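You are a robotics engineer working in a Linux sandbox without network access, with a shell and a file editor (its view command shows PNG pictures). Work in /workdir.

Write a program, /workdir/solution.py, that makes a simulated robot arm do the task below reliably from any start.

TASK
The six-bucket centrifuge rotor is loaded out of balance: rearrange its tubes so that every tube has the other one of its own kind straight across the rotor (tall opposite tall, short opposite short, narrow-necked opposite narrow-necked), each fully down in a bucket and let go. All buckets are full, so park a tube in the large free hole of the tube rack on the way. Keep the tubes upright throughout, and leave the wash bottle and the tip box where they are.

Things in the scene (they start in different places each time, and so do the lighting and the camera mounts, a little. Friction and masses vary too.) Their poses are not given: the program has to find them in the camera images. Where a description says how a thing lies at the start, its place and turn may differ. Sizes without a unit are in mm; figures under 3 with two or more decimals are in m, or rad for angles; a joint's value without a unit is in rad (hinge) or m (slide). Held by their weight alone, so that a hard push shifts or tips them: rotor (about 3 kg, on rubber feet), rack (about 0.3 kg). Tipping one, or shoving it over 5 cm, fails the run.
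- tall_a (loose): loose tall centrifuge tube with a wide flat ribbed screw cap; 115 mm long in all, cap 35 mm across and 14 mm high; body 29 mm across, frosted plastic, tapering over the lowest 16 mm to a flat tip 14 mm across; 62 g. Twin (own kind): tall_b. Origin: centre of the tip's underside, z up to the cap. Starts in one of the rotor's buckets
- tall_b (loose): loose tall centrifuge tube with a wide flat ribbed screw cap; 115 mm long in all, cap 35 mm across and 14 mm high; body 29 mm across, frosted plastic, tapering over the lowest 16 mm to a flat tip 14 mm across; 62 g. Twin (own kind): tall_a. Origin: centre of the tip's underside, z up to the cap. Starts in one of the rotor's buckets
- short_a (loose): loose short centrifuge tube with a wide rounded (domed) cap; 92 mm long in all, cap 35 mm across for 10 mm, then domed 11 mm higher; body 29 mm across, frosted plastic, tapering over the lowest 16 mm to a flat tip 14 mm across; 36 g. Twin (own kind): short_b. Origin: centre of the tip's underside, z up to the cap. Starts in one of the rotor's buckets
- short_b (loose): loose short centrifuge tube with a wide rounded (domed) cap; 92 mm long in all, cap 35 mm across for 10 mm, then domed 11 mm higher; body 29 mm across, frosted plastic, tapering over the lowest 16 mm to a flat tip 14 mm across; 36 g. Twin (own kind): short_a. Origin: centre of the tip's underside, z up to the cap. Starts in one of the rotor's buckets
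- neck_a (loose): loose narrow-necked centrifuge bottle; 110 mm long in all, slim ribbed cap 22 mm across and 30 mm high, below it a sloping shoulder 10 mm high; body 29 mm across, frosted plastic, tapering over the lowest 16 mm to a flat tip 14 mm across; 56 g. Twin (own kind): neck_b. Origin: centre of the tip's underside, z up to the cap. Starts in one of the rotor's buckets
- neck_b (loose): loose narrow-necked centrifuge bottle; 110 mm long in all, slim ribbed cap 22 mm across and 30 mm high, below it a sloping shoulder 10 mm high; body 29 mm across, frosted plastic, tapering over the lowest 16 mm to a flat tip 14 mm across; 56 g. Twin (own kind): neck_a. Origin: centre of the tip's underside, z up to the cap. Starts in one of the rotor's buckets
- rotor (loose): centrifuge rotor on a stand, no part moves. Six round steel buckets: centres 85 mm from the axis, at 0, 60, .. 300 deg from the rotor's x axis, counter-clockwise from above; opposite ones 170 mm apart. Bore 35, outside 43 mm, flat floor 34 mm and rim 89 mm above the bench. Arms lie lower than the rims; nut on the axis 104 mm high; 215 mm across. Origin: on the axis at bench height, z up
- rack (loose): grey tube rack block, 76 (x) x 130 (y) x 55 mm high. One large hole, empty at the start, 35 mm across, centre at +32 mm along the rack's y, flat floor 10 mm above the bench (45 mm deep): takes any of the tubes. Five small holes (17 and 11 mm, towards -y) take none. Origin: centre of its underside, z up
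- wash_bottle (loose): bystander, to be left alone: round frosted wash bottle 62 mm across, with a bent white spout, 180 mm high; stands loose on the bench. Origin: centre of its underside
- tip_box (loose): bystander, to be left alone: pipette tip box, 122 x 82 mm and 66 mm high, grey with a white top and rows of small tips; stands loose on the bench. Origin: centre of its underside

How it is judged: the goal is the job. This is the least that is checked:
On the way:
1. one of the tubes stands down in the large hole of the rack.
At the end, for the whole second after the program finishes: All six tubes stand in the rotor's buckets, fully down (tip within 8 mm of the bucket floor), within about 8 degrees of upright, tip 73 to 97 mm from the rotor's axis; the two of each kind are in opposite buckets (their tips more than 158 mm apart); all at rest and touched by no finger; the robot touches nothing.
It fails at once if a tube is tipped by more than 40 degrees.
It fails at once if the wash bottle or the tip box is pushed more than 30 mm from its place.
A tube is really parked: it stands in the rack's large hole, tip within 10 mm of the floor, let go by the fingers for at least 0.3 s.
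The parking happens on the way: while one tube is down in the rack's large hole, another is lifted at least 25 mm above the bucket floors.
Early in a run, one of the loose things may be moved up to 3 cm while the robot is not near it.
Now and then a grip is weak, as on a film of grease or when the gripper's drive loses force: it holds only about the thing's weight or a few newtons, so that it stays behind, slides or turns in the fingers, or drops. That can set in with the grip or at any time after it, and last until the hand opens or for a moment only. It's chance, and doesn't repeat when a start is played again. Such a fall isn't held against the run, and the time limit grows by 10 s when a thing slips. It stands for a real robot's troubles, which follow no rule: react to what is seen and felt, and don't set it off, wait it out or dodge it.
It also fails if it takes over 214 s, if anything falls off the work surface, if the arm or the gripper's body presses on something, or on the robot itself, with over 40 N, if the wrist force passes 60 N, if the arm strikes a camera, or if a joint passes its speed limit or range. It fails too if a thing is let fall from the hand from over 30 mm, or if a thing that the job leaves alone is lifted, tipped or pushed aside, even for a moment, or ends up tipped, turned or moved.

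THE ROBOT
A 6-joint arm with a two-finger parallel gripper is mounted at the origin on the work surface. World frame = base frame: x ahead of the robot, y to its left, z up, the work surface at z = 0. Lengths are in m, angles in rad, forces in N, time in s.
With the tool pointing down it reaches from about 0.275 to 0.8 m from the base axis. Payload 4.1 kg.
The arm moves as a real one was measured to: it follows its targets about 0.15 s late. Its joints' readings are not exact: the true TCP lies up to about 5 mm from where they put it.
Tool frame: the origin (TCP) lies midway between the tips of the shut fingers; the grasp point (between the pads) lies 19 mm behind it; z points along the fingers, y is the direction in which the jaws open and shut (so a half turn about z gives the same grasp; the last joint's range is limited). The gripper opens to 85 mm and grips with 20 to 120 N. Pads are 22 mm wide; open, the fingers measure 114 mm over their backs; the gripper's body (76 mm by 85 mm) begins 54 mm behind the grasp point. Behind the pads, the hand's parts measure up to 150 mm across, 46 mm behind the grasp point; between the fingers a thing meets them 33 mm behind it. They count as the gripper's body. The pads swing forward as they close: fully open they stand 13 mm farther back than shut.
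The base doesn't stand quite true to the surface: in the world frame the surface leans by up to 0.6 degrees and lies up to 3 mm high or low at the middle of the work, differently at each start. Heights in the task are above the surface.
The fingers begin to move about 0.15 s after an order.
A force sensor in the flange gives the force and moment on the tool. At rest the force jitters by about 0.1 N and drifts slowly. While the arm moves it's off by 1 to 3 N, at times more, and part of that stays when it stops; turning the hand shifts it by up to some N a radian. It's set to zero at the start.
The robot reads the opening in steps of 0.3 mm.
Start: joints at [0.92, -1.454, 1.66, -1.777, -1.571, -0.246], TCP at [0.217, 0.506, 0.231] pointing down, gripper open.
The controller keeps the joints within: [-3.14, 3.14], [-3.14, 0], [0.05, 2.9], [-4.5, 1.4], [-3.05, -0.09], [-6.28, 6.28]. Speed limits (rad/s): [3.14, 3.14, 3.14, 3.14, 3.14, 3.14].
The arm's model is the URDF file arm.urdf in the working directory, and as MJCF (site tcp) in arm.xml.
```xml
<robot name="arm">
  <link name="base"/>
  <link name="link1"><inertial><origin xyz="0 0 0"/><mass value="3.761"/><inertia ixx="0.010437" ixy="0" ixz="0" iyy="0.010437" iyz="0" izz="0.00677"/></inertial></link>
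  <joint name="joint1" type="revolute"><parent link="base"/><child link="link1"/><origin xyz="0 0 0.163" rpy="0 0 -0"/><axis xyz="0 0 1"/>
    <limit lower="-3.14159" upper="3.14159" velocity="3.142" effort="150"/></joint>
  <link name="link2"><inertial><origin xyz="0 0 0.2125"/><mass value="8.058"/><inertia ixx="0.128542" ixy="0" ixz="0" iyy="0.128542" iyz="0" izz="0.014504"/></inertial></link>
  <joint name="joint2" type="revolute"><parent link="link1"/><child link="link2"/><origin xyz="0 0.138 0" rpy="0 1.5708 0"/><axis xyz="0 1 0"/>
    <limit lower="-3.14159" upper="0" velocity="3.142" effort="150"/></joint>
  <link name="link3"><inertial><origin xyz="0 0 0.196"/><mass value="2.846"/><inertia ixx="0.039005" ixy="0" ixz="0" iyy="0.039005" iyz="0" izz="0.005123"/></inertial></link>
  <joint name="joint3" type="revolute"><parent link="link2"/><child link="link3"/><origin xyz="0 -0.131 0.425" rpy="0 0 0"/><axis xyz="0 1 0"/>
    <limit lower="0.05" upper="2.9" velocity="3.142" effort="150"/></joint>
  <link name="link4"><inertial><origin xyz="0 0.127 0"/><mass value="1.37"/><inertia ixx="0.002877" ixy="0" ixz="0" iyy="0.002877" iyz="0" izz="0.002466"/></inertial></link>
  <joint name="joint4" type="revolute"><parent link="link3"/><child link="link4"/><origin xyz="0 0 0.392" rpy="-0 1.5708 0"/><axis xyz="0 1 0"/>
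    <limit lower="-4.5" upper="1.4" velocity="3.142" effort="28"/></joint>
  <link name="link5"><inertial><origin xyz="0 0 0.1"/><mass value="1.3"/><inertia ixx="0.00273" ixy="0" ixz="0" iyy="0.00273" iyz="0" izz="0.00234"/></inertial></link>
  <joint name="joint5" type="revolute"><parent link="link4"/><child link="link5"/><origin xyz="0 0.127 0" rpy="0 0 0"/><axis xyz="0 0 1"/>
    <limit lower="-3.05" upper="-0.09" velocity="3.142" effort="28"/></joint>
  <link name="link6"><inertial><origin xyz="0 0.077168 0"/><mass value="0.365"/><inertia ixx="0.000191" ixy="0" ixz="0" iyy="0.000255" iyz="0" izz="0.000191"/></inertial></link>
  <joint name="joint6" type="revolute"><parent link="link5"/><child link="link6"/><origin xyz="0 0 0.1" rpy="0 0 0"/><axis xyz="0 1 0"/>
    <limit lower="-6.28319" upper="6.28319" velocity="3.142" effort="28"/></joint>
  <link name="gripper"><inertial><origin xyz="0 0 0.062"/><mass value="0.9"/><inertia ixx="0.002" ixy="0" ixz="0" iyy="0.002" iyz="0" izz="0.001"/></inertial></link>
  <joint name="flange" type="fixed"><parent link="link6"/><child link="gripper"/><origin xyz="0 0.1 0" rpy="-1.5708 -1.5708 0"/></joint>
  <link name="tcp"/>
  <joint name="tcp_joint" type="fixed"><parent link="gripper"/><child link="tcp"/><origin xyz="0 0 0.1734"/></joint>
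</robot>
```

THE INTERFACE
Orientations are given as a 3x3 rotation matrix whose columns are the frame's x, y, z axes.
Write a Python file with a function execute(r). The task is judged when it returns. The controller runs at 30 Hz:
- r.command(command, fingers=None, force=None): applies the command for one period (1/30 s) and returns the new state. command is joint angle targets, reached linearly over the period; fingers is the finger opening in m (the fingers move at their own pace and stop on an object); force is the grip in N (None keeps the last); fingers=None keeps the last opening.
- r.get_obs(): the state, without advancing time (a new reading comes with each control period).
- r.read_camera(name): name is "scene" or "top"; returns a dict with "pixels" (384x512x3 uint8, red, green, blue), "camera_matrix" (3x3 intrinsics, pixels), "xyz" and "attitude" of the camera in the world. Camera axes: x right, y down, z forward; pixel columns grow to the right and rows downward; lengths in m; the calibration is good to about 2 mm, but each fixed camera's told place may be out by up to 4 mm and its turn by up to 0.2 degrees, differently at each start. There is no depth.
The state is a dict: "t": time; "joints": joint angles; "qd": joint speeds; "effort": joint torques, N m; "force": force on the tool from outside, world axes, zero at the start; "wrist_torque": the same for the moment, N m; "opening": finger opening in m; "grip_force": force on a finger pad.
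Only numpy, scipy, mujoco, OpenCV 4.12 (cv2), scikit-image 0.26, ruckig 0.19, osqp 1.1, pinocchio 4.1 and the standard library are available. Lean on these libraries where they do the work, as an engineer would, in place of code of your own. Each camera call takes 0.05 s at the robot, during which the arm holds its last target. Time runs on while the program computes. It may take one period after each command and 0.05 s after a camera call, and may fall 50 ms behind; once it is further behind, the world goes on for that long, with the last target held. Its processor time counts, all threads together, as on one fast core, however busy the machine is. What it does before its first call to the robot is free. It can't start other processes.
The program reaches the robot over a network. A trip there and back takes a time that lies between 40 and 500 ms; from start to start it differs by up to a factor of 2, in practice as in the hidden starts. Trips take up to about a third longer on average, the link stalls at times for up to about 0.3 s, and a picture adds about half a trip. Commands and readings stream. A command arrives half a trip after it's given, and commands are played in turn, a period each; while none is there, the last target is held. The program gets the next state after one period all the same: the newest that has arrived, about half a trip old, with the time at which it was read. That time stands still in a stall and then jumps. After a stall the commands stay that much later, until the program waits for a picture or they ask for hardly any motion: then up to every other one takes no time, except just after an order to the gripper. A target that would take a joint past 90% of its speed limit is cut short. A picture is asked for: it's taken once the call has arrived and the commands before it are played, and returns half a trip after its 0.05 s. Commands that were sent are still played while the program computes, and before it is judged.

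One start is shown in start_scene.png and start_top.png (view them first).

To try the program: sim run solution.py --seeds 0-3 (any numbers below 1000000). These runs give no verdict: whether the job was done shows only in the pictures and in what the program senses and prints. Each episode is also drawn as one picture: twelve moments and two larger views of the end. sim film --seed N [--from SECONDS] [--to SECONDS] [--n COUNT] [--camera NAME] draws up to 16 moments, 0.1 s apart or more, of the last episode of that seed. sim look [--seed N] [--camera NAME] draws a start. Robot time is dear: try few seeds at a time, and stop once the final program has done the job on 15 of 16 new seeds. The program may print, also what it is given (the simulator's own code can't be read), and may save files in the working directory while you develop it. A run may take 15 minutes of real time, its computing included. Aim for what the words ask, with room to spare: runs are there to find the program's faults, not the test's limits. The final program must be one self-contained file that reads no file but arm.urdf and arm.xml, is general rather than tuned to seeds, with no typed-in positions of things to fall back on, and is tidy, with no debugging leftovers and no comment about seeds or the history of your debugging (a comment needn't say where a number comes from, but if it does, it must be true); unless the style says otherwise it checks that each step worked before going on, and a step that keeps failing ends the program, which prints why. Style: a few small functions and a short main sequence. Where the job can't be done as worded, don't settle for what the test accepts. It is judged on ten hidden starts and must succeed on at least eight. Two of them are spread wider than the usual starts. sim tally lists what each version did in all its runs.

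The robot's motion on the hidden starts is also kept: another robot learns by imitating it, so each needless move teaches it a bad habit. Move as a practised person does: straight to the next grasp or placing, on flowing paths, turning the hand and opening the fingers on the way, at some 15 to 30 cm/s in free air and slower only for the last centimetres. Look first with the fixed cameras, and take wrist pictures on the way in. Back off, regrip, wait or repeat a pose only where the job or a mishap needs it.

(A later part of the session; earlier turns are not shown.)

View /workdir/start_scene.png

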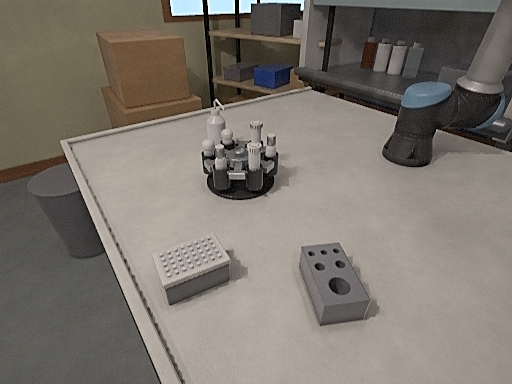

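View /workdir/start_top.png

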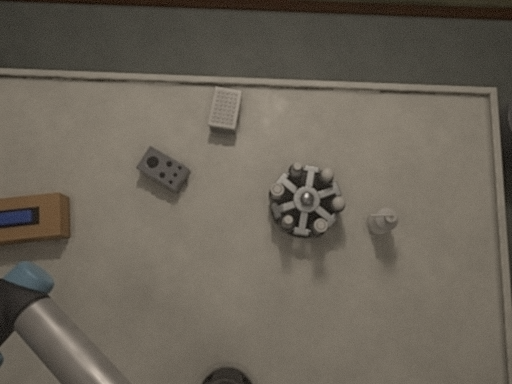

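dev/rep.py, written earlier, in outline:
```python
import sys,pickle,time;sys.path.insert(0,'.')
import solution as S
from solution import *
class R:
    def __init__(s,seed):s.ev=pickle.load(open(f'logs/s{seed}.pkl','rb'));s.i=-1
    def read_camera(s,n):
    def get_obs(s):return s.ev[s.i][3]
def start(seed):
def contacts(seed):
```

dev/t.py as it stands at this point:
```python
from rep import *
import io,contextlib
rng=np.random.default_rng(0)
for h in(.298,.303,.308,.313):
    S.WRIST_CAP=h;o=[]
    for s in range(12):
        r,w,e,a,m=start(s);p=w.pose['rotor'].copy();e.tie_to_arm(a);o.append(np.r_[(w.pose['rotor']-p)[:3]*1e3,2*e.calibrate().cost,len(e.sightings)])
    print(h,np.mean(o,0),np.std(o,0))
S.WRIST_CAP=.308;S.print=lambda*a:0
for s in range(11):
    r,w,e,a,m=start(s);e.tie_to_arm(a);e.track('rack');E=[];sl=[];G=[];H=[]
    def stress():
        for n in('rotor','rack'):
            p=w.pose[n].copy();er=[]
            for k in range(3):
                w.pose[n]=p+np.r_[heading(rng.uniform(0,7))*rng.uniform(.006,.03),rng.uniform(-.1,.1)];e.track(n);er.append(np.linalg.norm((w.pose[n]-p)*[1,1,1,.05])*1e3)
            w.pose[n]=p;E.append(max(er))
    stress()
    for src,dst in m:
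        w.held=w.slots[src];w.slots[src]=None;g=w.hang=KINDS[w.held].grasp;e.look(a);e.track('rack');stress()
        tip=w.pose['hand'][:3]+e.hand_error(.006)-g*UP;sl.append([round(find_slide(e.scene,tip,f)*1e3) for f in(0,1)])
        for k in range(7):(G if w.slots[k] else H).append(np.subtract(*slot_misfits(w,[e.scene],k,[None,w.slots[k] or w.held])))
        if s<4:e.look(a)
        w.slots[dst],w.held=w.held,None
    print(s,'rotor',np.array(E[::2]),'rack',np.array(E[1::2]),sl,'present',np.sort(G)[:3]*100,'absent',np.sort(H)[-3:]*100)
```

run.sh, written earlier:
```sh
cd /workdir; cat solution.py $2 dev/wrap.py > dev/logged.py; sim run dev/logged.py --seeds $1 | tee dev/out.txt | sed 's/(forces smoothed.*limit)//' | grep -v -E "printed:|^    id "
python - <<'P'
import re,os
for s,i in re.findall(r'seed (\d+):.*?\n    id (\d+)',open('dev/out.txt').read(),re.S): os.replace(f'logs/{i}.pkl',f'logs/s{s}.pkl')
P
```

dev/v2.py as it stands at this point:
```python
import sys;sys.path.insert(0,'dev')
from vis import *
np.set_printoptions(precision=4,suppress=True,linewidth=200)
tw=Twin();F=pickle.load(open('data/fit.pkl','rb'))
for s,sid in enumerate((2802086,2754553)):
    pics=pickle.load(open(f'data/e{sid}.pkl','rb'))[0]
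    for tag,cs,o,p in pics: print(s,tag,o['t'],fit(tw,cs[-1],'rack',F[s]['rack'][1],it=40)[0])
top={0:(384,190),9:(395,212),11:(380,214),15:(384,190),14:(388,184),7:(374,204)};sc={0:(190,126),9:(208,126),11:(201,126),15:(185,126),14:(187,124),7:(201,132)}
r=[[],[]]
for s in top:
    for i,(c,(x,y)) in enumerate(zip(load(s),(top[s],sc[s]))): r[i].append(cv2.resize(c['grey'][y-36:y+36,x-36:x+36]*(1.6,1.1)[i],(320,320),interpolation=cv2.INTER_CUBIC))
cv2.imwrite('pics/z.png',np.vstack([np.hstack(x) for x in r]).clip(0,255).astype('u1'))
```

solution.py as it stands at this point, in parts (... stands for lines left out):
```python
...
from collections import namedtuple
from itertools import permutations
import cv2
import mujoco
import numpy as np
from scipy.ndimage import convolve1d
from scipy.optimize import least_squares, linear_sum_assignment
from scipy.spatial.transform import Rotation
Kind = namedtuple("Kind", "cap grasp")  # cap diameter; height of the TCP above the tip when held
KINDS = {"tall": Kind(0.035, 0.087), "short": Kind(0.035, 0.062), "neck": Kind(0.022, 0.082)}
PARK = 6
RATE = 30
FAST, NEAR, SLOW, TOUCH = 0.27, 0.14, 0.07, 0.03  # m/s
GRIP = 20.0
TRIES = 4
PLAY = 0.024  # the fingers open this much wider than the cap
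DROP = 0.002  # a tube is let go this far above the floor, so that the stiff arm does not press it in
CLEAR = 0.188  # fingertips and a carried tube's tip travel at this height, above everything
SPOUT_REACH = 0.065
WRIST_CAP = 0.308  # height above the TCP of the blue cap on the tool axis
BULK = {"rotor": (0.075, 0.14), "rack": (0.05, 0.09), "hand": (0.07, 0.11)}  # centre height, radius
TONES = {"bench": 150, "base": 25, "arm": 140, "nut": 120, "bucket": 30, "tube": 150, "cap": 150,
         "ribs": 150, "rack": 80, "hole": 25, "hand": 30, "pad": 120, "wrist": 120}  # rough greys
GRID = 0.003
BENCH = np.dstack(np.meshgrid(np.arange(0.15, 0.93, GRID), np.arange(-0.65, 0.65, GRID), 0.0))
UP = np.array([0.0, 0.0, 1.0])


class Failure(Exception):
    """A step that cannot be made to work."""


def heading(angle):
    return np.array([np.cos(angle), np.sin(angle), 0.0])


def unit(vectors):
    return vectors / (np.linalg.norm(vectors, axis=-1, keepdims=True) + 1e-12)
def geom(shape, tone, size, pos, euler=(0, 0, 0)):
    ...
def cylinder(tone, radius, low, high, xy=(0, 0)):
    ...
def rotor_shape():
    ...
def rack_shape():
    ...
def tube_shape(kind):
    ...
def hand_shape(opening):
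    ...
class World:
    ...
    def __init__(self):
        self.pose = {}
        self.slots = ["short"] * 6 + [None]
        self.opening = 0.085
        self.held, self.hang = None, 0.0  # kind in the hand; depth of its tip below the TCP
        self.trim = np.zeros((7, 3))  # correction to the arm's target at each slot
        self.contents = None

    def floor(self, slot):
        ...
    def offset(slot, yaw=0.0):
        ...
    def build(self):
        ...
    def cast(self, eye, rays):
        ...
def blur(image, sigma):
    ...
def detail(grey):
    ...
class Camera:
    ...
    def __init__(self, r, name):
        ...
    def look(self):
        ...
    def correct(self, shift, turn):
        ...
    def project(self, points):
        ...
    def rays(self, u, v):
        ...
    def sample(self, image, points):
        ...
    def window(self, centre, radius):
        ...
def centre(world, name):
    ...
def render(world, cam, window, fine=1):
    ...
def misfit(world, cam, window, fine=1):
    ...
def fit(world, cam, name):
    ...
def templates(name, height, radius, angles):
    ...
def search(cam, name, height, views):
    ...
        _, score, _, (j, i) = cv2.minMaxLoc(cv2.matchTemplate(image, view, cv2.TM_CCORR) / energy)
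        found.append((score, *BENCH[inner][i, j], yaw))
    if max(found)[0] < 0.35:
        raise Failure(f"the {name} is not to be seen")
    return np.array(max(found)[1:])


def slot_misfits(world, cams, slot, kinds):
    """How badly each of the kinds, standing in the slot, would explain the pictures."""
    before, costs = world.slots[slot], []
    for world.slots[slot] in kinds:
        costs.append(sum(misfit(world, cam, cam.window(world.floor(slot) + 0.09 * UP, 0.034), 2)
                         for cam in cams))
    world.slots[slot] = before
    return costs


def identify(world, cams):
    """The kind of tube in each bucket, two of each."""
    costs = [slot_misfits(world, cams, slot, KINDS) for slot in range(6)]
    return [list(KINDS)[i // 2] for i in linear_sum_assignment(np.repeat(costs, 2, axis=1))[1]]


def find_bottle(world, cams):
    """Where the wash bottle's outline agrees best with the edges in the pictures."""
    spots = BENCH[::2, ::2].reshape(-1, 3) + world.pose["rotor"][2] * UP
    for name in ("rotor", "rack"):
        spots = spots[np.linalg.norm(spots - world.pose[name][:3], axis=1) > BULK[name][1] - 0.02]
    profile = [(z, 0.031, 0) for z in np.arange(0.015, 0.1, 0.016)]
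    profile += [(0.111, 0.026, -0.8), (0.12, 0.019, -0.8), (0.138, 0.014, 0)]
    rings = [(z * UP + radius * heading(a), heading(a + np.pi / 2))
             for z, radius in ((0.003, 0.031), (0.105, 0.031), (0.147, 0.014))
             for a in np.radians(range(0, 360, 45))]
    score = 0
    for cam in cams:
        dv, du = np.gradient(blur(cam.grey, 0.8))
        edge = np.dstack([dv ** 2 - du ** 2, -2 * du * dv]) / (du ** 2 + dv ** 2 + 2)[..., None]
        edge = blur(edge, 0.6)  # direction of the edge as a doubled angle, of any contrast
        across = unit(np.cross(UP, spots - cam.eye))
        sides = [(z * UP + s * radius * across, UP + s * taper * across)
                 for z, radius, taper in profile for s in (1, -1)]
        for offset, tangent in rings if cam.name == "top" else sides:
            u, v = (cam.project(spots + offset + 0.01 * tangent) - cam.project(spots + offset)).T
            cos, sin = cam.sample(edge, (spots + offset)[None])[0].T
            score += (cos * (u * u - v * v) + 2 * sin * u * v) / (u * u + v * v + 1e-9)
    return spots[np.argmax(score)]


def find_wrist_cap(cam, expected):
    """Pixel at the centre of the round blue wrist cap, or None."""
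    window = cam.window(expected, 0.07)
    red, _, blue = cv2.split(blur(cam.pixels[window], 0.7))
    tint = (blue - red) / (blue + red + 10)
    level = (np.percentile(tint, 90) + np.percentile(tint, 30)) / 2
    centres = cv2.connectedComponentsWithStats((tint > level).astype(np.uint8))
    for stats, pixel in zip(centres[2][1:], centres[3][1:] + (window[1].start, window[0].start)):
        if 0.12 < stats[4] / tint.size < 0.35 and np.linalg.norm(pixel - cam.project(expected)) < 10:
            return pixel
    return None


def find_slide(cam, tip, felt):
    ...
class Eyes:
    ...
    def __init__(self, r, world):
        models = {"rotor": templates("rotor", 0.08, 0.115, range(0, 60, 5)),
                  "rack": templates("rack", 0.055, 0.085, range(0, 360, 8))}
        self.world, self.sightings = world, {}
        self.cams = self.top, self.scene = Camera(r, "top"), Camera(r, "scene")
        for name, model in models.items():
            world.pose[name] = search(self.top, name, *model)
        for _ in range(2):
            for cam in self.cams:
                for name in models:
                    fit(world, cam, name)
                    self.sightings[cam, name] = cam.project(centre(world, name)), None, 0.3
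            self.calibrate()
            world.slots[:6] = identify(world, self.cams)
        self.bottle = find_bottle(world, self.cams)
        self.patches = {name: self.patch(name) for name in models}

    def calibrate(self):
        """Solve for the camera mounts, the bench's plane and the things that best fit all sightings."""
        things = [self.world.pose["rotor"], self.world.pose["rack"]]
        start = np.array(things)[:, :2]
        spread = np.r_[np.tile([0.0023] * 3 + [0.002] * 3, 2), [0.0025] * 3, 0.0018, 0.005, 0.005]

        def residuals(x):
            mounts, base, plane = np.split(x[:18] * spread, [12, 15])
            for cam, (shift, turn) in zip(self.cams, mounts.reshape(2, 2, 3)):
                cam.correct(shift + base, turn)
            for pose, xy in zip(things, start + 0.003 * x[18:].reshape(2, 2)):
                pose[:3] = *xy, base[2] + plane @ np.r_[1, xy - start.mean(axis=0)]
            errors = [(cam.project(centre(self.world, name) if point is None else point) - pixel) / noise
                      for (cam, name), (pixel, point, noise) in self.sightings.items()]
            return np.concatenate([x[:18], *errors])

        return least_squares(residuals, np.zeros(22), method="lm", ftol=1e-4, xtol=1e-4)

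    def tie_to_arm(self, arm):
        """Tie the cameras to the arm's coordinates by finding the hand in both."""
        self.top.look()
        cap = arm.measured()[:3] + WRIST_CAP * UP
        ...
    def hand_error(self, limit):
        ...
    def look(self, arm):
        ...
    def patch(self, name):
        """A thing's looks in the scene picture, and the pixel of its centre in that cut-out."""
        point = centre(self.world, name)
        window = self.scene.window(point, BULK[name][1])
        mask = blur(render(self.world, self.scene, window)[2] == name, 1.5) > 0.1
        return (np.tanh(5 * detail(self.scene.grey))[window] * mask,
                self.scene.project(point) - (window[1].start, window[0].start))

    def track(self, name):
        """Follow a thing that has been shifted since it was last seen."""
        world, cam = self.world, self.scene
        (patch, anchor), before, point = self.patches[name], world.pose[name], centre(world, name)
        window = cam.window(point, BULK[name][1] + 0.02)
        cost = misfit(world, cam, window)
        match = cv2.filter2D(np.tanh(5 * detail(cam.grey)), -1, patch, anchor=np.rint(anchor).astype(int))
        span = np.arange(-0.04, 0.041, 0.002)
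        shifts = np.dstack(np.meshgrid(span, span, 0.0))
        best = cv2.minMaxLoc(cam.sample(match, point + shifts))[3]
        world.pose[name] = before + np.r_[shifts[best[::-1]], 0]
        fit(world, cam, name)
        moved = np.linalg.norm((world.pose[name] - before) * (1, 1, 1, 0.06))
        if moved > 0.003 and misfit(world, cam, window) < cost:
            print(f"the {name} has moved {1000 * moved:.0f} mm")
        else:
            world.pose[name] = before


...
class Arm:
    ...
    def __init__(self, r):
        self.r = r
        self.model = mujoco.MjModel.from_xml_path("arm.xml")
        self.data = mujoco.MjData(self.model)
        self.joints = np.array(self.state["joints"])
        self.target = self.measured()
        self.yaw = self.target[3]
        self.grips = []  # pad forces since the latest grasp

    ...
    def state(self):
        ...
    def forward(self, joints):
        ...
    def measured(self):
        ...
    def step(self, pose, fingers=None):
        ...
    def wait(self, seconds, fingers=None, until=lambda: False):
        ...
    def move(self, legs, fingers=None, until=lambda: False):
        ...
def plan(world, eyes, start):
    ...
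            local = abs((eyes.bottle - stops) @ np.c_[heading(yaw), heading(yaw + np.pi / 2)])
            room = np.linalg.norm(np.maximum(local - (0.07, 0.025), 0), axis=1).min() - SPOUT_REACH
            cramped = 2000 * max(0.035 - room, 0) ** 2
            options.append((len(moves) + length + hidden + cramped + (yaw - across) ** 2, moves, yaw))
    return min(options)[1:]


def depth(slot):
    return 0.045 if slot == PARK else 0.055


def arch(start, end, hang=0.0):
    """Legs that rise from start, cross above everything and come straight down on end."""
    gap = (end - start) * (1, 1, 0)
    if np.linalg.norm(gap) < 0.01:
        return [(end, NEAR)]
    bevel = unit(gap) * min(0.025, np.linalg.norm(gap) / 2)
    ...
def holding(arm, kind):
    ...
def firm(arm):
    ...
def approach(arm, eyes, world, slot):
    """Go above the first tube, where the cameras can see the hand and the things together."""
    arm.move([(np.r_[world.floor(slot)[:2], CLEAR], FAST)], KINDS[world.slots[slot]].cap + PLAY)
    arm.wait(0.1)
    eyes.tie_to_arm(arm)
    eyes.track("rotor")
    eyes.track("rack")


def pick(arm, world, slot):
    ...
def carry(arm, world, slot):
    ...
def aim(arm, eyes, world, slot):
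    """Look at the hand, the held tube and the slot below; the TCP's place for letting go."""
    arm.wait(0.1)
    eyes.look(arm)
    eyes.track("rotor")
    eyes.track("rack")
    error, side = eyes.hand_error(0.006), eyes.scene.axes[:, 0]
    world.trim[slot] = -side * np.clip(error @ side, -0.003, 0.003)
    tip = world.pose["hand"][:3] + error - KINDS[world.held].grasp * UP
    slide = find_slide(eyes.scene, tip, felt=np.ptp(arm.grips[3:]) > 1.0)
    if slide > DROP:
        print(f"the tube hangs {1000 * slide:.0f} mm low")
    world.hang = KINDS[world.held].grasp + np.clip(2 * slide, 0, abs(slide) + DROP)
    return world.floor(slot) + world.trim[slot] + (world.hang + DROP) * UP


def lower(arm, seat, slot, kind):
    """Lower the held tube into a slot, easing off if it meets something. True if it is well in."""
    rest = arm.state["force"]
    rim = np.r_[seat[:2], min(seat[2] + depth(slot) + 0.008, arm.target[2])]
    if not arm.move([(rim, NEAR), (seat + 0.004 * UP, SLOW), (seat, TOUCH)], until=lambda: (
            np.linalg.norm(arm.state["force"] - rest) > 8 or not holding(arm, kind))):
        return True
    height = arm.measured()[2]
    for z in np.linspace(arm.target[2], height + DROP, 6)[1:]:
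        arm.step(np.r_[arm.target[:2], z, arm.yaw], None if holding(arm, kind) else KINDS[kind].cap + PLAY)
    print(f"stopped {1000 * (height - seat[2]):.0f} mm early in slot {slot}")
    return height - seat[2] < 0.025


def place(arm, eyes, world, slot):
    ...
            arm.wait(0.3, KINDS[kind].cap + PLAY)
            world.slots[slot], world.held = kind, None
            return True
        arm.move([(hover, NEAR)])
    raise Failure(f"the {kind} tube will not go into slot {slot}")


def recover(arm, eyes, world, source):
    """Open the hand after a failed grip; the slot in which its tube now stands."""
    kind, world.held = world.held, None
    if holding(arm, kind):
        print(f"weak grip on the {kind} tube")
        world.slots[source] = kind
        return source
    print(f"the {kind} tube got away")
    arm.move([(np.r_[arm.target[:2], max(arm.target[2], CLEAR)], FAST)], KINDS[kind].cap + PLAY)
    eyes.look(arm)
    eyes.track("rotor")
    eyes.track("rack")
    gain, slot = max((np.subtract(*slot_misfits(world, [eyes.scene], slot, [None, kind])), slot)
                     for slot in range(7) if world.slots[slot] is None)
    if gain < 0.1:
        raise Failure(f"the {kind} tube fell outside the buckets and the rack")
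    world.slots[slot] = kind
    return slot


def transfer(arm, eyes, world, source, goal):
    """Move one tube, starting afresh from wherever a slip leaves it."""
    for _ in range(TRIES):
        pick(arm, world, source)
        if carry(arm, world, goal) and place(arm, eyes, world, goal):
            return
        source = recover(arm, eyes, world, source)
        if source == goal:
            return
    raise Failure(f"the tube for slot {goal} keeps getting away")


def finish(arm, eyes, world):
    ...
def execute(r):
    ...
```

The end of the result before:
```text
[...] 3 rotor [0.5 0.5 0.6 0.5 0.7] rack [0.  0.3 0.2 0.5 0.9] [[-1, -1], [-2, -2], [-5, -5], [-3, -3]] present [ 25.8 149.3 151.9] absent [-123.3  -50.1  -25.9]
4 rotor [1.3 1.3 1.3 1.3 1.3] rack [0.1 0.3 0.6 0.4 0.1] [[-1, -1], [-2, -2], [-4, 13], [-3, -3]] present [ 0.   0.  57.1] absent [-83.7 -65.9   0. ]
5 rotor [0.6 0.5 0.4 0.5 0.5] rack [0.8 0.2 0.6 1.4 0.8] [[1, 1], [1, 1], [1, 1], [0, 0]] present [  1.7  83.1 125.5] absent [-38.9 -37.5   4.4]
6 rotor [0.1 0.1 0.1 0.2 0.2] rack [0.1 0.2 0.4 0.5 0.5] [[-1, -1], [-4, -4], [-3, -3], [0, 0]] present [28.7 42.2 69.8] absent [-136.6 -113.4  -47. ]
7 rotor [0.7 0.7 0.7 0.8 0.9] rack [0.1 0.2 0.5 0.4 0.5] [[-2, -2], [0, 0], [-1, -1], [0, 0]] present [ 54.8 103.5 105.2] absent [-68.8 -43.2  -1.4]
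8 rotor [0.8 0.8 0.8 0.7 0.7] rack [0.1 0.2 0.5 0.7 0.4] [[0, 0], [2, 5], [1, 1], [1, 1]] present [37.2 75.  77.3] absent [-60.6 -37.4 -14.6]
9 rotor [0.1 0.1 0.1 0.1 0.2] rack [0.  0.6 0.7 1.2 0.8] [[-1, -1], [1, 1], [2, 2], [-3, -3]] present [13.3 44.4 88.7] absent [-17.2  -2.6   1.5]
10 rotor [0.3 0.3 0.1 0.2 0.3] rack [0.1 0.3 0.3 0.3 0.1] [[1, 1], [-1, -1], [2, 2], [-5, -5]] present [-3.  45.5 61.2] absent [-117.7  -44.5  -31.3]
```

```bash
cd /workdir; python - <<'E'
s=open('solution.py').read()
def rep(a,b):
    global s
    assert s.count(a)==1,a
    s=s.replace(a,b)
rep("WRIST_CAP = 0.308","WRIST_CAP = 0.302")
rep("TRIES = 4\n","TRIES = 4\nHOVER = 0.03  # height of a tube's tip above the rim when it is lined up\n")
rep(", None if holding(arm, kind) else KINDS[kind].cap + PLAY)",")")
rep("        self.yaw = self.target[3]\n","        self.home, self.yaw = self.target[:3], self.target[3]\n")
a=s.index("def recover(");b=s.index("def transfer(")
s=s[:a]+'''def recover(arm, eyes, world):
    """Find the slot in which the tube that has left the hand now stands."""
    kind, world.held = world.held, None
    print(f"the {kind} tube got away")
    arm.move([(np.r_[arm.target[:2], max(arm.target[2], CLEAR)], FAST)], KINDS[kind].cap + PLAY)
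    eyes.look(arm)
    eyes.follow()
    slot = find_tube(world, [eyes.scene], kind)
    if slot is None:
        arm.move([(arm.home, FAST)])  # out of both cameras' way
        eyes.top.look()
        eyes.look(arm)
        slot = find_tube(world, eyes.cams, kind)
    if slot is None:
        raise Failure(f"the {kind} tube fell outside the buckets and the rack")
    world.slots[slot] = kind
    return slot


'''+s[b:]
rep('''        source = recover(arm, eyes, world, source)
        if source == goal:
            return
''','''        if holding(arm, world.held):
            print(f"weak grip on the {world.held} tube: gripping it again")
            world.slots[source], world.held = world.held, None
        elif (source := recover(arm, eyes, world)) == goal:
            return
''')
rep('''def find_bottle(''','''def find_tube(world, cams, kind):
    """The slot, thought empty, in which a tube of this kind is seen; or None."""
    gain, slot = max((np.subtract(*slot_misfits(world, cams, slot, [None, kind])), slot)
                     for slot in range(7) if world.slots[slot] is None)
    return slot if gain > 0.25 else None


def find_bottle(''')
s=s.replace('''    eyes.track("rotor")
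    eyes.track("rack")
''','''    eyes.follow()
''')
rep('''    def track(self, name):
        """Follow a thing that has been shifted since it was last seen."""''','''    def follow(self):
        self.track("rotor")
        self.track("rack")

    def track(self, name):
        """Update a thing's pose if the latest scene picture shows that it has been shifted."""''')
open('solution.py','w').write(s)
E
cat > dev/t.py <<'E'
from rep import *
for s in range(12):
    r,w,e,a,m=start(s);print(np.array([np.subtract(*slot_misfits(w,e.cams,k,[None,w.slots[k]])) for k in range(6)]+[np.subtract(*slot_misfits(w,e.cams,6,[None,k])) for k in KINDS]))
E
python dev/t.py; bash dev/run.sh 100-107 | grep -v -E "drawn|buckets hold"; python dev/rep.py 10{0..7} | grep -v -E "min (19|2.)\.|pick"
```

```text
[ 3.   3.3  3.5  2.9  3.1  3.2 -2.2 -1.  -0.5]
[ 2.6  2.8  2.5  2.   3.   3.2 -1.8 -1.  -1. ]
[ 3.6  2.1  1.8  2.5  2.4  2.8 -2.9 -0.4 -1.4]
[ 3.5  2.8  2.6  3.4  3.5  3.6 -2.7 -0.5 -1.6]
[ 2.7  1.9  2.3  2.3  2.3  2.3 -2.1 -1.3 -0.6]
[ 3.1  3.5  3.1  3.1  3.4  3.5 -0.8 -0.2 -0.1]
[ 3.4  3.3  3.2  2.7  2.9  2.6 -3.  -1.8 -1.8]
[ 3.2  3.4  2.9  2.8  3.   3.2 -2.3 -0.5 -0.7]
[ 2.9  3.   1.5  3.   2.6  2.6 -1.2 -0.6  0.4]
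[ 2.9  3.   2.9  2.7  3.3  3.2 -3.  -0.7  0.1]
[ 3.5  3.   2.7  2.8  2.3  2.6 -2.7 -1.6 -0.8]
[ 2.7  2.2  2.1  2.   2.1  2.9 -2.2 -1.5 -0.7]
seed 100: ran (39.74 s, 1.32 s of it while the program computed)
  peaks : {'wrist_N': 1.68, 'joint_speed': 0.25}
    the rack has moved 22 mm
    balanced: ['tall', 'short', 'neck', 'tall', 'short', 'neck']
seed 101: ran (37.88 s, 1.71 s of it while the program computed)
  peaks : {'wrist_N': 2.06, 'joint_speed': 0.23}
    the rack has moved 23 mm
    balanced: ['short', 'neck', 'tall', 'short', 'neck', 'tall']
seed 102: ran (38.63 s, 1.51 s of it while the program computed)
  peaks : {'wrist_N': 2.42, 'joint_speed': 0.24}
    the rack has moved 23 mm
    balanced: ['tall', 'short', 'neck', 'tall', 'short', 'neck']
seed 103: ran (35.86 s, 1.42 s of it while the program computed)
  peaks : {'wrist_N': 1.95, 'joint_speed': 0.24}
    the rack has moved 16 mm
    balanced: ['short', 'neck', 'tall', 'short', 'neck', 'tall']
seed 104: ran (36.97 s, 1.48 s of it while the program computed)
  peaks : {'wrist_N': 2.03, 'joint_speed': 0.22}
    the rack has moved 24 mm
    balanced: ['tall', 'short', 'neck', 'tall', 'short', 'neck']
seed 105: ran (41.77 s, 1.1 s of it while the program computed)
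  peaks : {'wrist_N': 2.09, 'joint_speed': 0.24}
    the rack has moved 26 mm
    balanced: ['short', 'neck', 'tall', 'short', 'neck', 'tall']
seed 106: ran (38.6 s, 1.54 s of it while the program computed)
  peaks : {'wrist_N': 2.36, 'joint_speed': 0.24}
    the rack has moved 28 mm
    weak grip on the short tube: gripping it again
    weak grip on the short tube: gripping it again
    balanced: ['short', 'neck', 'tall', 'short', 'neck', 'tall']
seed 107: ran (39.52 s, 1.56 s of it while the program computed)
  peaks : {'wrist_N': 2.0, 'joint_speed': 0.24}
    the rack has moved 26 mm
    weak grip on the tall tube: gripping it again
    balanced: ['tall', 'short', 'neck', 'tall', 'short', 'neck']
8 run
100
101
102
103
   hold t=21.4 g0 20.5 min 12.2@22.2 end 12.2 open 35.8->34.4
104
105
106
   hold t=27.5 g0 19.7 min 1.4@27.9 end 1.4 open 34.7->35.0
   hold t=29.2 g0 20.9 min 7.7@29.5 end 7.7 open 34.7->34.4
107
   hold t=15.8 g0 20.3 min 3.9@16.1 end 3.9 open 34.1->34.7
```

```bash
cd /workdir; python - <<'E'
s=open('solution.py').read()
def rep(a,b):
    global s
    assert s.count(a)==1,a
    s=s.replace(a,b)
d='''def depth(slot):
    return 0.045 if slot == PARK else 0.055


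'''
rep(d,'');rep("def heading(",d+"def heading(")
rep('''def slot_misfits(world, cams, slot, kinds):
    """How badly each of the kinds, standing in the slot, would explain the pictures."""
''','''def slot_misfits(world, cams, slot, kinds, height):
    """How badly each kind, standing in the slot, explains what is seen this high above the rim."""
    point = world.floor(slot) + (depth(slot) + height) * UP
''')
rep('''    for world.slots[slot] in kinds:
        costs.append(sum(misfit(world, cam, cam.window(world.floor(slot) + 0.09 * UP, 0.034), 2)
                         for cam in cams))''','''    for kind in kinds:
        world.slots[slot] = kind
        costs.append(sum(misfit(world, cam, cam.window(point, 0.034), 2) for cam in cams))''')
rep("slot, KINDS) for","slot, KINDS, 0.035) for");rep("[None, kind])","[None, kind], 0.015)");rep("gain > 0.25","gain > 0.3")
open('solution.py','w').write(s)
E
cat > dev/t.py <<'E'
from rep import *
S.print=lambda*a:0
for s in [*range(4,11),*range(100,108)]:
    r,w,e,a,m=start(s);A=np.array([np.subtract(*slot_misfits(w,e.cams,6,[None,k],.015)) for k in KINDS]);e.tie_to_arm(a);e.follow();G=[];H=[];K=[]
    for src,dst in m:
        w.held=w.slots[src];w.slots[src]=None;g=w.hang=KINDS[w.held].grasp;e.look(a);e.follow()
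        for k in range(7):((K if k==6 else G) if w.slots[k] else H).append(np.subtract(*slot_misfits(w,[e.scene],k,[None,w.slots[k] or w.held],.015)))
        w.slots[dst],w.held=w.held,None
    print(s,'empty rack 2cam',A,'present',np.sort(G)[:3],'in rack',np.array(K),'absent',np.sort(H)[-2:])
E
python dev/t.py
cat > dev/inject.py <<'E'

_step=Arm.step;_N=dict(n=0,t=0);_carry=carry;_find=find_tube
def carry(arm,world,slot):
    _N['n']+=1;_N['z']=arm.target[2];_N['t']=1 if _N['n'] in(2,5) else 0
    try:return _carry(arm,world,slot)
    finally:_N['t']=0
def step(s,pose,fingers=None):
    if _N['t'] and pose[2]>_N['z']+.013:
        _N['t']+=1;fingers=.045 if _N['t']<5 else 0.
    _step(s,pose,fingers)
Arm.step=step
def find_tube(w,cams,k):
    x=_find(w,cams,k);print('found',len(cams),x);return None if len(cams)==1 and _N['n']==5 else x
E
bash dev/run.sh 13-15 dev/inject.py | grep -v drawn
```

```text
4 empty rack 2cam [-2.4 -1.6 -0.6] present [0.  0.  0.5] in rack [1.  1.2] absent [-0.2  0. ]
5 empty rack 2cam [-1.3 -0.6 -0.1] present [0.  0.9 1. ] in rack [1.4 1.2] absent [-0.4 -0.1]
6 empty rack 2cam [-3.3 -2.  -1.9] present [0.6 0.7 0.7] in rack [1.3 0.9] absent [-0.8 -0.4]
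7 empty rack 2cam [-3.2 -1.1 -0.8] present [0.8 1.3 1.3] in rack [1.3 1.3] absent [-0.2 -0.2]
8 empty rack 2cam [-1.2 -0.5  0.6] present [0.4 0.5 0.6] in rack [0.4 0.4] absent [-0.1 -0.1]
9 empty rack 2cam [-3.6 -1.3 -1.1] present [0.1 0.9 0.9] in rack [1.  0.6] absent [-0.1 -0. ]
10 empty rack 2cam [-2.5 -1.4 -0.6] present [-0.1  0.4  0.4] in rack [0.6 0.6] absent [-0.6 -0.3]
100 empty rack 2cam [-2.8 -1.2 -0.9] present [-0.2 -0.   0.6] in rack [0.5 0.5] absent [-0.7  0.1]
101 empty rack 2cam [-2.8 -0.8 -1.5] present [0.5 0.6 0.6] in rack [0.5 0.5] absent [-0.1  0. ]
102 empty rack 2cam [-3.2 -1.2 -1.2] present [0.  0.2 0.6] in rack [0.8 1. ] absent [-0.1  0.2]
103 empty rack 2cam [-3.7 -1.6 -2. ] present [0.5 0.5 0.6] in rack [1.1 1.1] absent [-0.7  0.2]
104 empty rack 2cam [-3.  -1.4 -1.2] present [0.2 0.4 0.5] in rack [0.7 0.6] absent [-0.2 -0.2]
105 empty rack 2cam [-3.3 -2.2 -2.2] present [0.3 0.3 0.9] in rack [1.4 1.5] absent [-0.7 -0.2]
106 empty rack 2cam [-2.6 -0.9 -1.3] present [0.9 1.  1.1] in rack [1.6 1.4] absent [-0.1 -0. ]
107 empty rack 2cam [-3.7 -1.5 -0.9] present [0.  0.4 0.5] in rack [1.2 1.1] absent [-0.6 -0.4]
seed 13: ran (56.56 s, 1.97 s of it while the program computed)
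  peaks : {'wrist_N': 1.92, 'joint_speed': 0.21}
    buckets hold ['tall', 'short', 'short', 'neck', 'tall', 'neck'] - moves: [(3, 6), (4, 3), (2, 4), (6, 2)]
    the rack has moved 27 mm
    the tall tube got away
    found 1 4
    the tall tube got away
    found 1 4
    the short tube got away
    found 1 2
    found 2 2
    balanced: ['tall', 'short', 'neck', 'tall', 'short', 'neck']
seed 14: ran (52.03 s, 1.82 s of it while the program computed)
  peaks : {'wrist_N': 1.76, 'joint_speed': 0.22}
    buckets hold ['neck', 'neck', 'tall', 'short', 'tall', 'short'] - moves: [(0, 6), (5, 0), (4, 5), (6, 4)]
    the rack has moved 22 mm
    the short tube got away
    found 1 5
    the neck tube got away
    found 1 6
    found 2 6
    balanced: ['short', 'neck', 'tall', 'short', 'neck', 'tall']
seed 15: ran (53.88 s, 1.47 s of it while the program computed)
  peaks : {'wrist_N': 2.07, 'joint_speed': 0.25}
    buckets hold ['tall', 'short', 'neck', 'short', 'neck', 'tall'] - moves: [(1, 6), (2, 1), (0, 2), (6, 0)]
    the rack has moved 25 mm
    the neck tube got away
    found 1 2
    the short tube got away
    found 1 6
    found 2 6
    balanced: ['short', 'neck', 'tall', 'short', 'neck', 'tall']
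3 run
```

```bash
cd /workdir; python - <<'E'
s=open('solution.py').read()
def rep(a,b):
    global s
    assert s.count(a)==1,a
    s=s.replace(a,b)
rep('''        return (np.tanh(5 * detail(self.scene.grey))[window] * mask,
                self.scene.project(point) - (window[1].start, window[0].start))''','''        anchor = np.rint(self.scene.project(point)).astype(int) - (window[1].start, window[0].start)
        return (np.tanh(5 * detail(self.scene.grey))[window] * mask,
                np.clip(anchor, 0, np.array(mask.shape[::-1]) - 1))''')
rep("anchor=np.rint(anchor).astype(int))","anchor=anchor)")
rep("        return least_squares(residuals, np.zeros(22), method=\"lm\", ftol=1e-4, xtol=1e-4)","        best = least_squares(residuals, np.zeros(22), method=\"lm\", ftol=1e-4, xtol=1e-4)\n        residuals(best.x)  # leaves the cameras and the things at the solution")
rep('''        self.world, self.sightings = world, {}
''','''        self.world = world
        self.sightings = {}  # (camera, thing): pixel, its point in space if known, pixel noise
''')
rep('''        spread = np.r_[np.tile''','''        # Expected errors: each camera's shift and turn, the arm's offset, the bench's height and lean.
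        spread = np.r_[np.tile''')
rep('''    centres = cv2.connectedComponentsWithStats((tint > level).astype(np.uint8))
    for stats, pixel in zip(centres[2][1:], centres[3][1:] + (window[1].start, window[0].start)):
        if 0.12 < stats[4] / tint.size''','''    *_, stats, centres = cv2.connectedComponentsWithStats((tint > level).astype(np.uint8))
    for area, pixel in zip(stats[1:, 4], centres[1:] + (window[1].start, window[0].start)):
        if 0.12 < area / tint.size''')
rep('''["short"] * 6 + [None]''','''["short"] * 6 + [None]  # stand-ins until the kinds have been seen''')
open('solution.py','w').write(s)
E
cat > dev/t.py <<'E'
from rep import *
r=R(106);r.i=0;a=Arm(r);T=[];P=[]
for i in range(len(r.ev)):r.i=i;T.append(a.state['t']);P.append(a.measured()[:3])
t=np.arange(0,T[-1],.1);P=np.array([np.interp(t,T,x) for x in np.array(P).T]).T;v=np.linalg.norm(np.gradient(P,.1,axis=0),axis=1)
im=np.full((800,1600,3),255,'u1')
for y in(.1,.2,.3):cv2.line(im,(0,int(350-y*1e3)),(1600,int(350-y*1e3)),(200,)*3)
for c in(np.c_[t*40,350-v*1e3],np.c_[1100-P[:,1]*1500,830-P[:,2]*1500]):cv2.polylines(im,[c.astype('i4')],0,(0,0,0))
cv2.imwrite('pics/z.png',im)
E
python dev/t.py; wc -l solution.py; sed -n '/- the job/,$p' solution.py
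```

View /workdir/pics/z.png

```text
725 solution.py
# ---------------------------------------------------------------- the job

def plan(world, eyes, start):
    """The shortest list of (from, to) moves that balances the rotor, and one hand yaw for all.

    The first grasp is kept within the scene camera's view and the jaws are set across that
    view, unless the bottle's spout needs the room.
    """
    sight = world.pose["rotor"][:3] - eyes.scene.eye
    across = start[3] + (np.arctan2(sight[1], sight[0]) - start[3]) % np.pi - np.pi / 2
    options = []
    for cycle in [*permutations(range(6), 2), *permutations(range(6), 3)]:
        moves, slots = list(zip([*cycle, PARK], [PARK, *cycle])), list(world.slots)
        for source, goal in moves:
            slots[goal] = slots[source]
        if slots[:3] != slots[3:6]:
            continue
        stops = np.array([world.floor(slot) for move in moves for slot in move])
        length = np.linalg.norm(np.diff([start[:3], *stops], axis=0), axis=1).sum()
        hidden = max(abs(eyes.scene.project(stops[0] + 0.22 * UP)[0] - 256) - 200, 0) / 100
        for yaw in across + np.radians(range(-40, 61, 5)):
            local = abs((eyes.bottle - stops) @ np.c_[heading(yaw), heading(yaw + np.pi / 2)])
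            room = np.linalg.norm(np.maximum(local - (0.07, 0.025), 0), axis=1).min() - SPOUT_REACH
            cramped = 2000 * max(0.035 - room, 0) ** 2
            options.append((len(moves) + length + hidden + cramped + (yaw - across) ** 2, moves, yaw))
    return min(options)[1:]


def arch(start, end, hang=0.0):
    """Legs that rise from start, cross above everything and come straight down on end."""
    gap = (end - start) * (1, 1, 0)
    if np.linalg.norm(gap) < 0.01:
        return [(end, NEAR)]
    bevel = unit(gap) * min(0.025, np.linalg.norm(gap) / 2)
    top = CLEAR + hang
    leave, arrive = (np.r_[point[:2], max(point[2], top - 0.03)] for point in (start, end))
    return [(np.minimum(start + 0.03 * UP, leave), NEAR), (leave, FAST),
            (np.r_[start[:2], max(top, start[2])] + bevel, FAST), (np.r_[end[:2], top] - bevel, FAST),
            (arrive, FAST), (np.minimum(end + 0.025 * UP, arrive), FAST), (end, NEAR)]


def holding(arm, kind):
    return arm.state["opening"] > KINDS[kind].cap - 0.004


def firm(arm):
    return arm.state["grip_force"] > GRIP / 2


def approach(arm, eyes, world, slot):
    """Go above the first tube, where the cameras can see the hand and the things together."""
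    arm.move([(np.r_[world.floor(slot)[:2], CLEAR], FAST)], KINDS[world.slots[slot]].cap + PLAY)
    arm.wait(0.1)
    eyes.tie_to_arm(arm)
    eyes.follow()


def pick(arm, world, slot):
    """Close the fingers on the tube that stands in a slot."""
    kind = world.slots[slot]
    cap, grasp = KINDS[kind]
    arm.move(arch(arm.target[:3], world.floor(slot) + world.trim[slot] + grasp * UP), cap + PLAY)
    if not arm.wait(2.0, until=lambda: arm.state["opening"] > cap + PLAY / 2):
        raise Failure("the fingers do not open")
    arm.wait(2.0, 0.0, until=lambda: arm.state["opening"] < cap + 0.001)
    arm.wait(0.4, until=lambda: firm(arm) or not holding(arm, kind))
    arm.grips.clear()
    world.slots[slot], world.held, world.hang = None, kind, grasp


def carry(arm, world, slot):
    """Take the held tube to just above a slot.

    False if it is lost, or if the grip weakens while the tube is still deep in its hole.
    """
    deep = arm.target[2] + 0.012
    hover = world.floor(slot) + (depth(slot) + HOVER + world.hang) * UP
    return not arm.move(arch(arm.target[:3], hover, world.hang), until=lambda: (
        not holding(arm, world.held) or (arm.target[2] < deep and not firm(arm))))


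def aim(arm, eyes, world, slot):
    """Look at the hand, the held tube and the slot below; the TCP's place for letting go."""
    arm.wait(0.1)
    eyes.look(arm)
    eyes.follow()
    error, side = eyes.hand_error(0.006), eyes.scene.axes[:, 0]
    world.trim[slot] = -side * np.clip(error @ side, -0.003, 0.003)
    tip = world.pose["hand"][:3] + error - KINDS[world.held].grasp * UP
    slide = find_slide(eyes.scene, tip, felt=np.ptp(arm.grips[3:]) > 1.0)
    if slide > DROP:
        print(f"the tube hangs {1000 * slide:.0f} mm low")
    world.hang = KINDS[world.held].grasp + np.clip(2 * slide, 0, abs(slide) + DROP)
    return world.floor(slot) + world.trim[slot] + (world.hang + DROP) * UP


def lower(arm, seat, slot, kind):
    """Lower the held tube into a slot, easing off if it meets something. True if it is well in."""
    rest = arm.state["force"]
    rim = np.r_[seat[:2], min(seat[2] + depth(slot) + 0.008, arm.target[2])]
    if not arm.move([(rim, NEAR), (seat + 0.004 * UP, SLOW), (seat, TOUCH)], until=lambda: (
            np.linalg.norm(arm.state["force"] - rest) > 8 or not holding(arm, kind))):
        return True
    height = arm.measured()[2]
    for z in np.linspace(arm.target[2], height + DROP, 6)[1:]:
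        arm.step(np.r_[arm.target[:2], z, arm.yaw])
    print(f"stopped {1000 * (height - seat[2]):.0f} mm early in slot {slot}")
    return height - seat[2] < 0.025


def place(arm, eyes, world, slot):
    """Put the held tube into the slot below it and let go. False if it got away."""
    kind, hover = world.held, arm.target[:3]
    for _ in range(TRIES):
        seat = aim(arm, eyes, world, slot)
        inside = holding(arm, kind) and lower(arm, seat, slot, kind)
        if not holding(arm, kind):
            return False
        if inside:
            arm.wait(0.3, KINDS[kind].cap + PLAY)
            world.slots[slot], world.held = kind, None
            return True
        arm.move([(hover, NEAR)])
    raise Failure(f"the {kind} tube will not go into slot {slot}")


def recover(arm, eyes, world):
    """Find the slot in which the tube that has left the hand now stands."""
    kind, world.held = world.held, None
    print(f"the {kind} tube got away")
    arm.move([(np.r_[arm.target[:2], max(arm.target[2], CLEAR)], FAST)], KINDS[kind].cap + PLAY)
    eyes.look(arm)
    eyes.follow()
    slot = find_tube(world, [eyes.scene], kind)
    if slot is None:
        arm.move([(arm.home, FAST)])  # out of both cameras' way
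        eyes.top.look()
        eyes.look(arm)
        slot = find_tube(world, eyes.cams, kind)
    if slot is None:
        raise Failure(f"the {kind} tube fell outside the buckets and the rack")
    world.slots[slot] = kind
    return slot


def transfer(arm, eyes, world, source, goal):
    """Move one tube, starting afresh from wherever a slip leaves it."""
    for _ in range(TRIES):
        pick(arm, world, source)
        if carry(arm, world, goal) and place(arm, eyes, world, goal):
            return
        if holding(arm, world.held):
            print(f"weak grip on the {world.held} tube: gripping it again")
            world.slots[source], world.held = world.held, None
        elif (source := recover(arm, eyes, world)) == goal:
            return
    raise Failure(f"the tube for slot {goal} keeps getting away")


def finish(arm, eyes, world):
    """Lift the hand clear and check the load."""
    arm.move([(arm.target[:3] + 0.03 * UP, NEAR), (np.r_[arm.target[:2], CLEAR + 0.05], FAST)])
    eyes.look(arm)
    if identify(world, [eyes.scene]) != world.slots[:6]:
        raise Failure("the last picture does not confirm the balanced load")
    print("balanced:", world.slots[:6])


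def execute(r):
    cv2.setNumThreads(1)
    world = World()
    try:
        eyes = Eyes(r, world)
        arm = Arm(r)
        moves, arm.yaw = plan(world, eyes, arm.target)
        print("buckets hold", world.slots[:6], "- moves:", moves)
        approach(arm, eyes, world, moves[0][0])
        for source, goal in moves:
            transfer(arm, eyes, world, source, goal)
        finish(arm, eyes, world)
    except Failure as failure:
        print("stopped:", failure)
```

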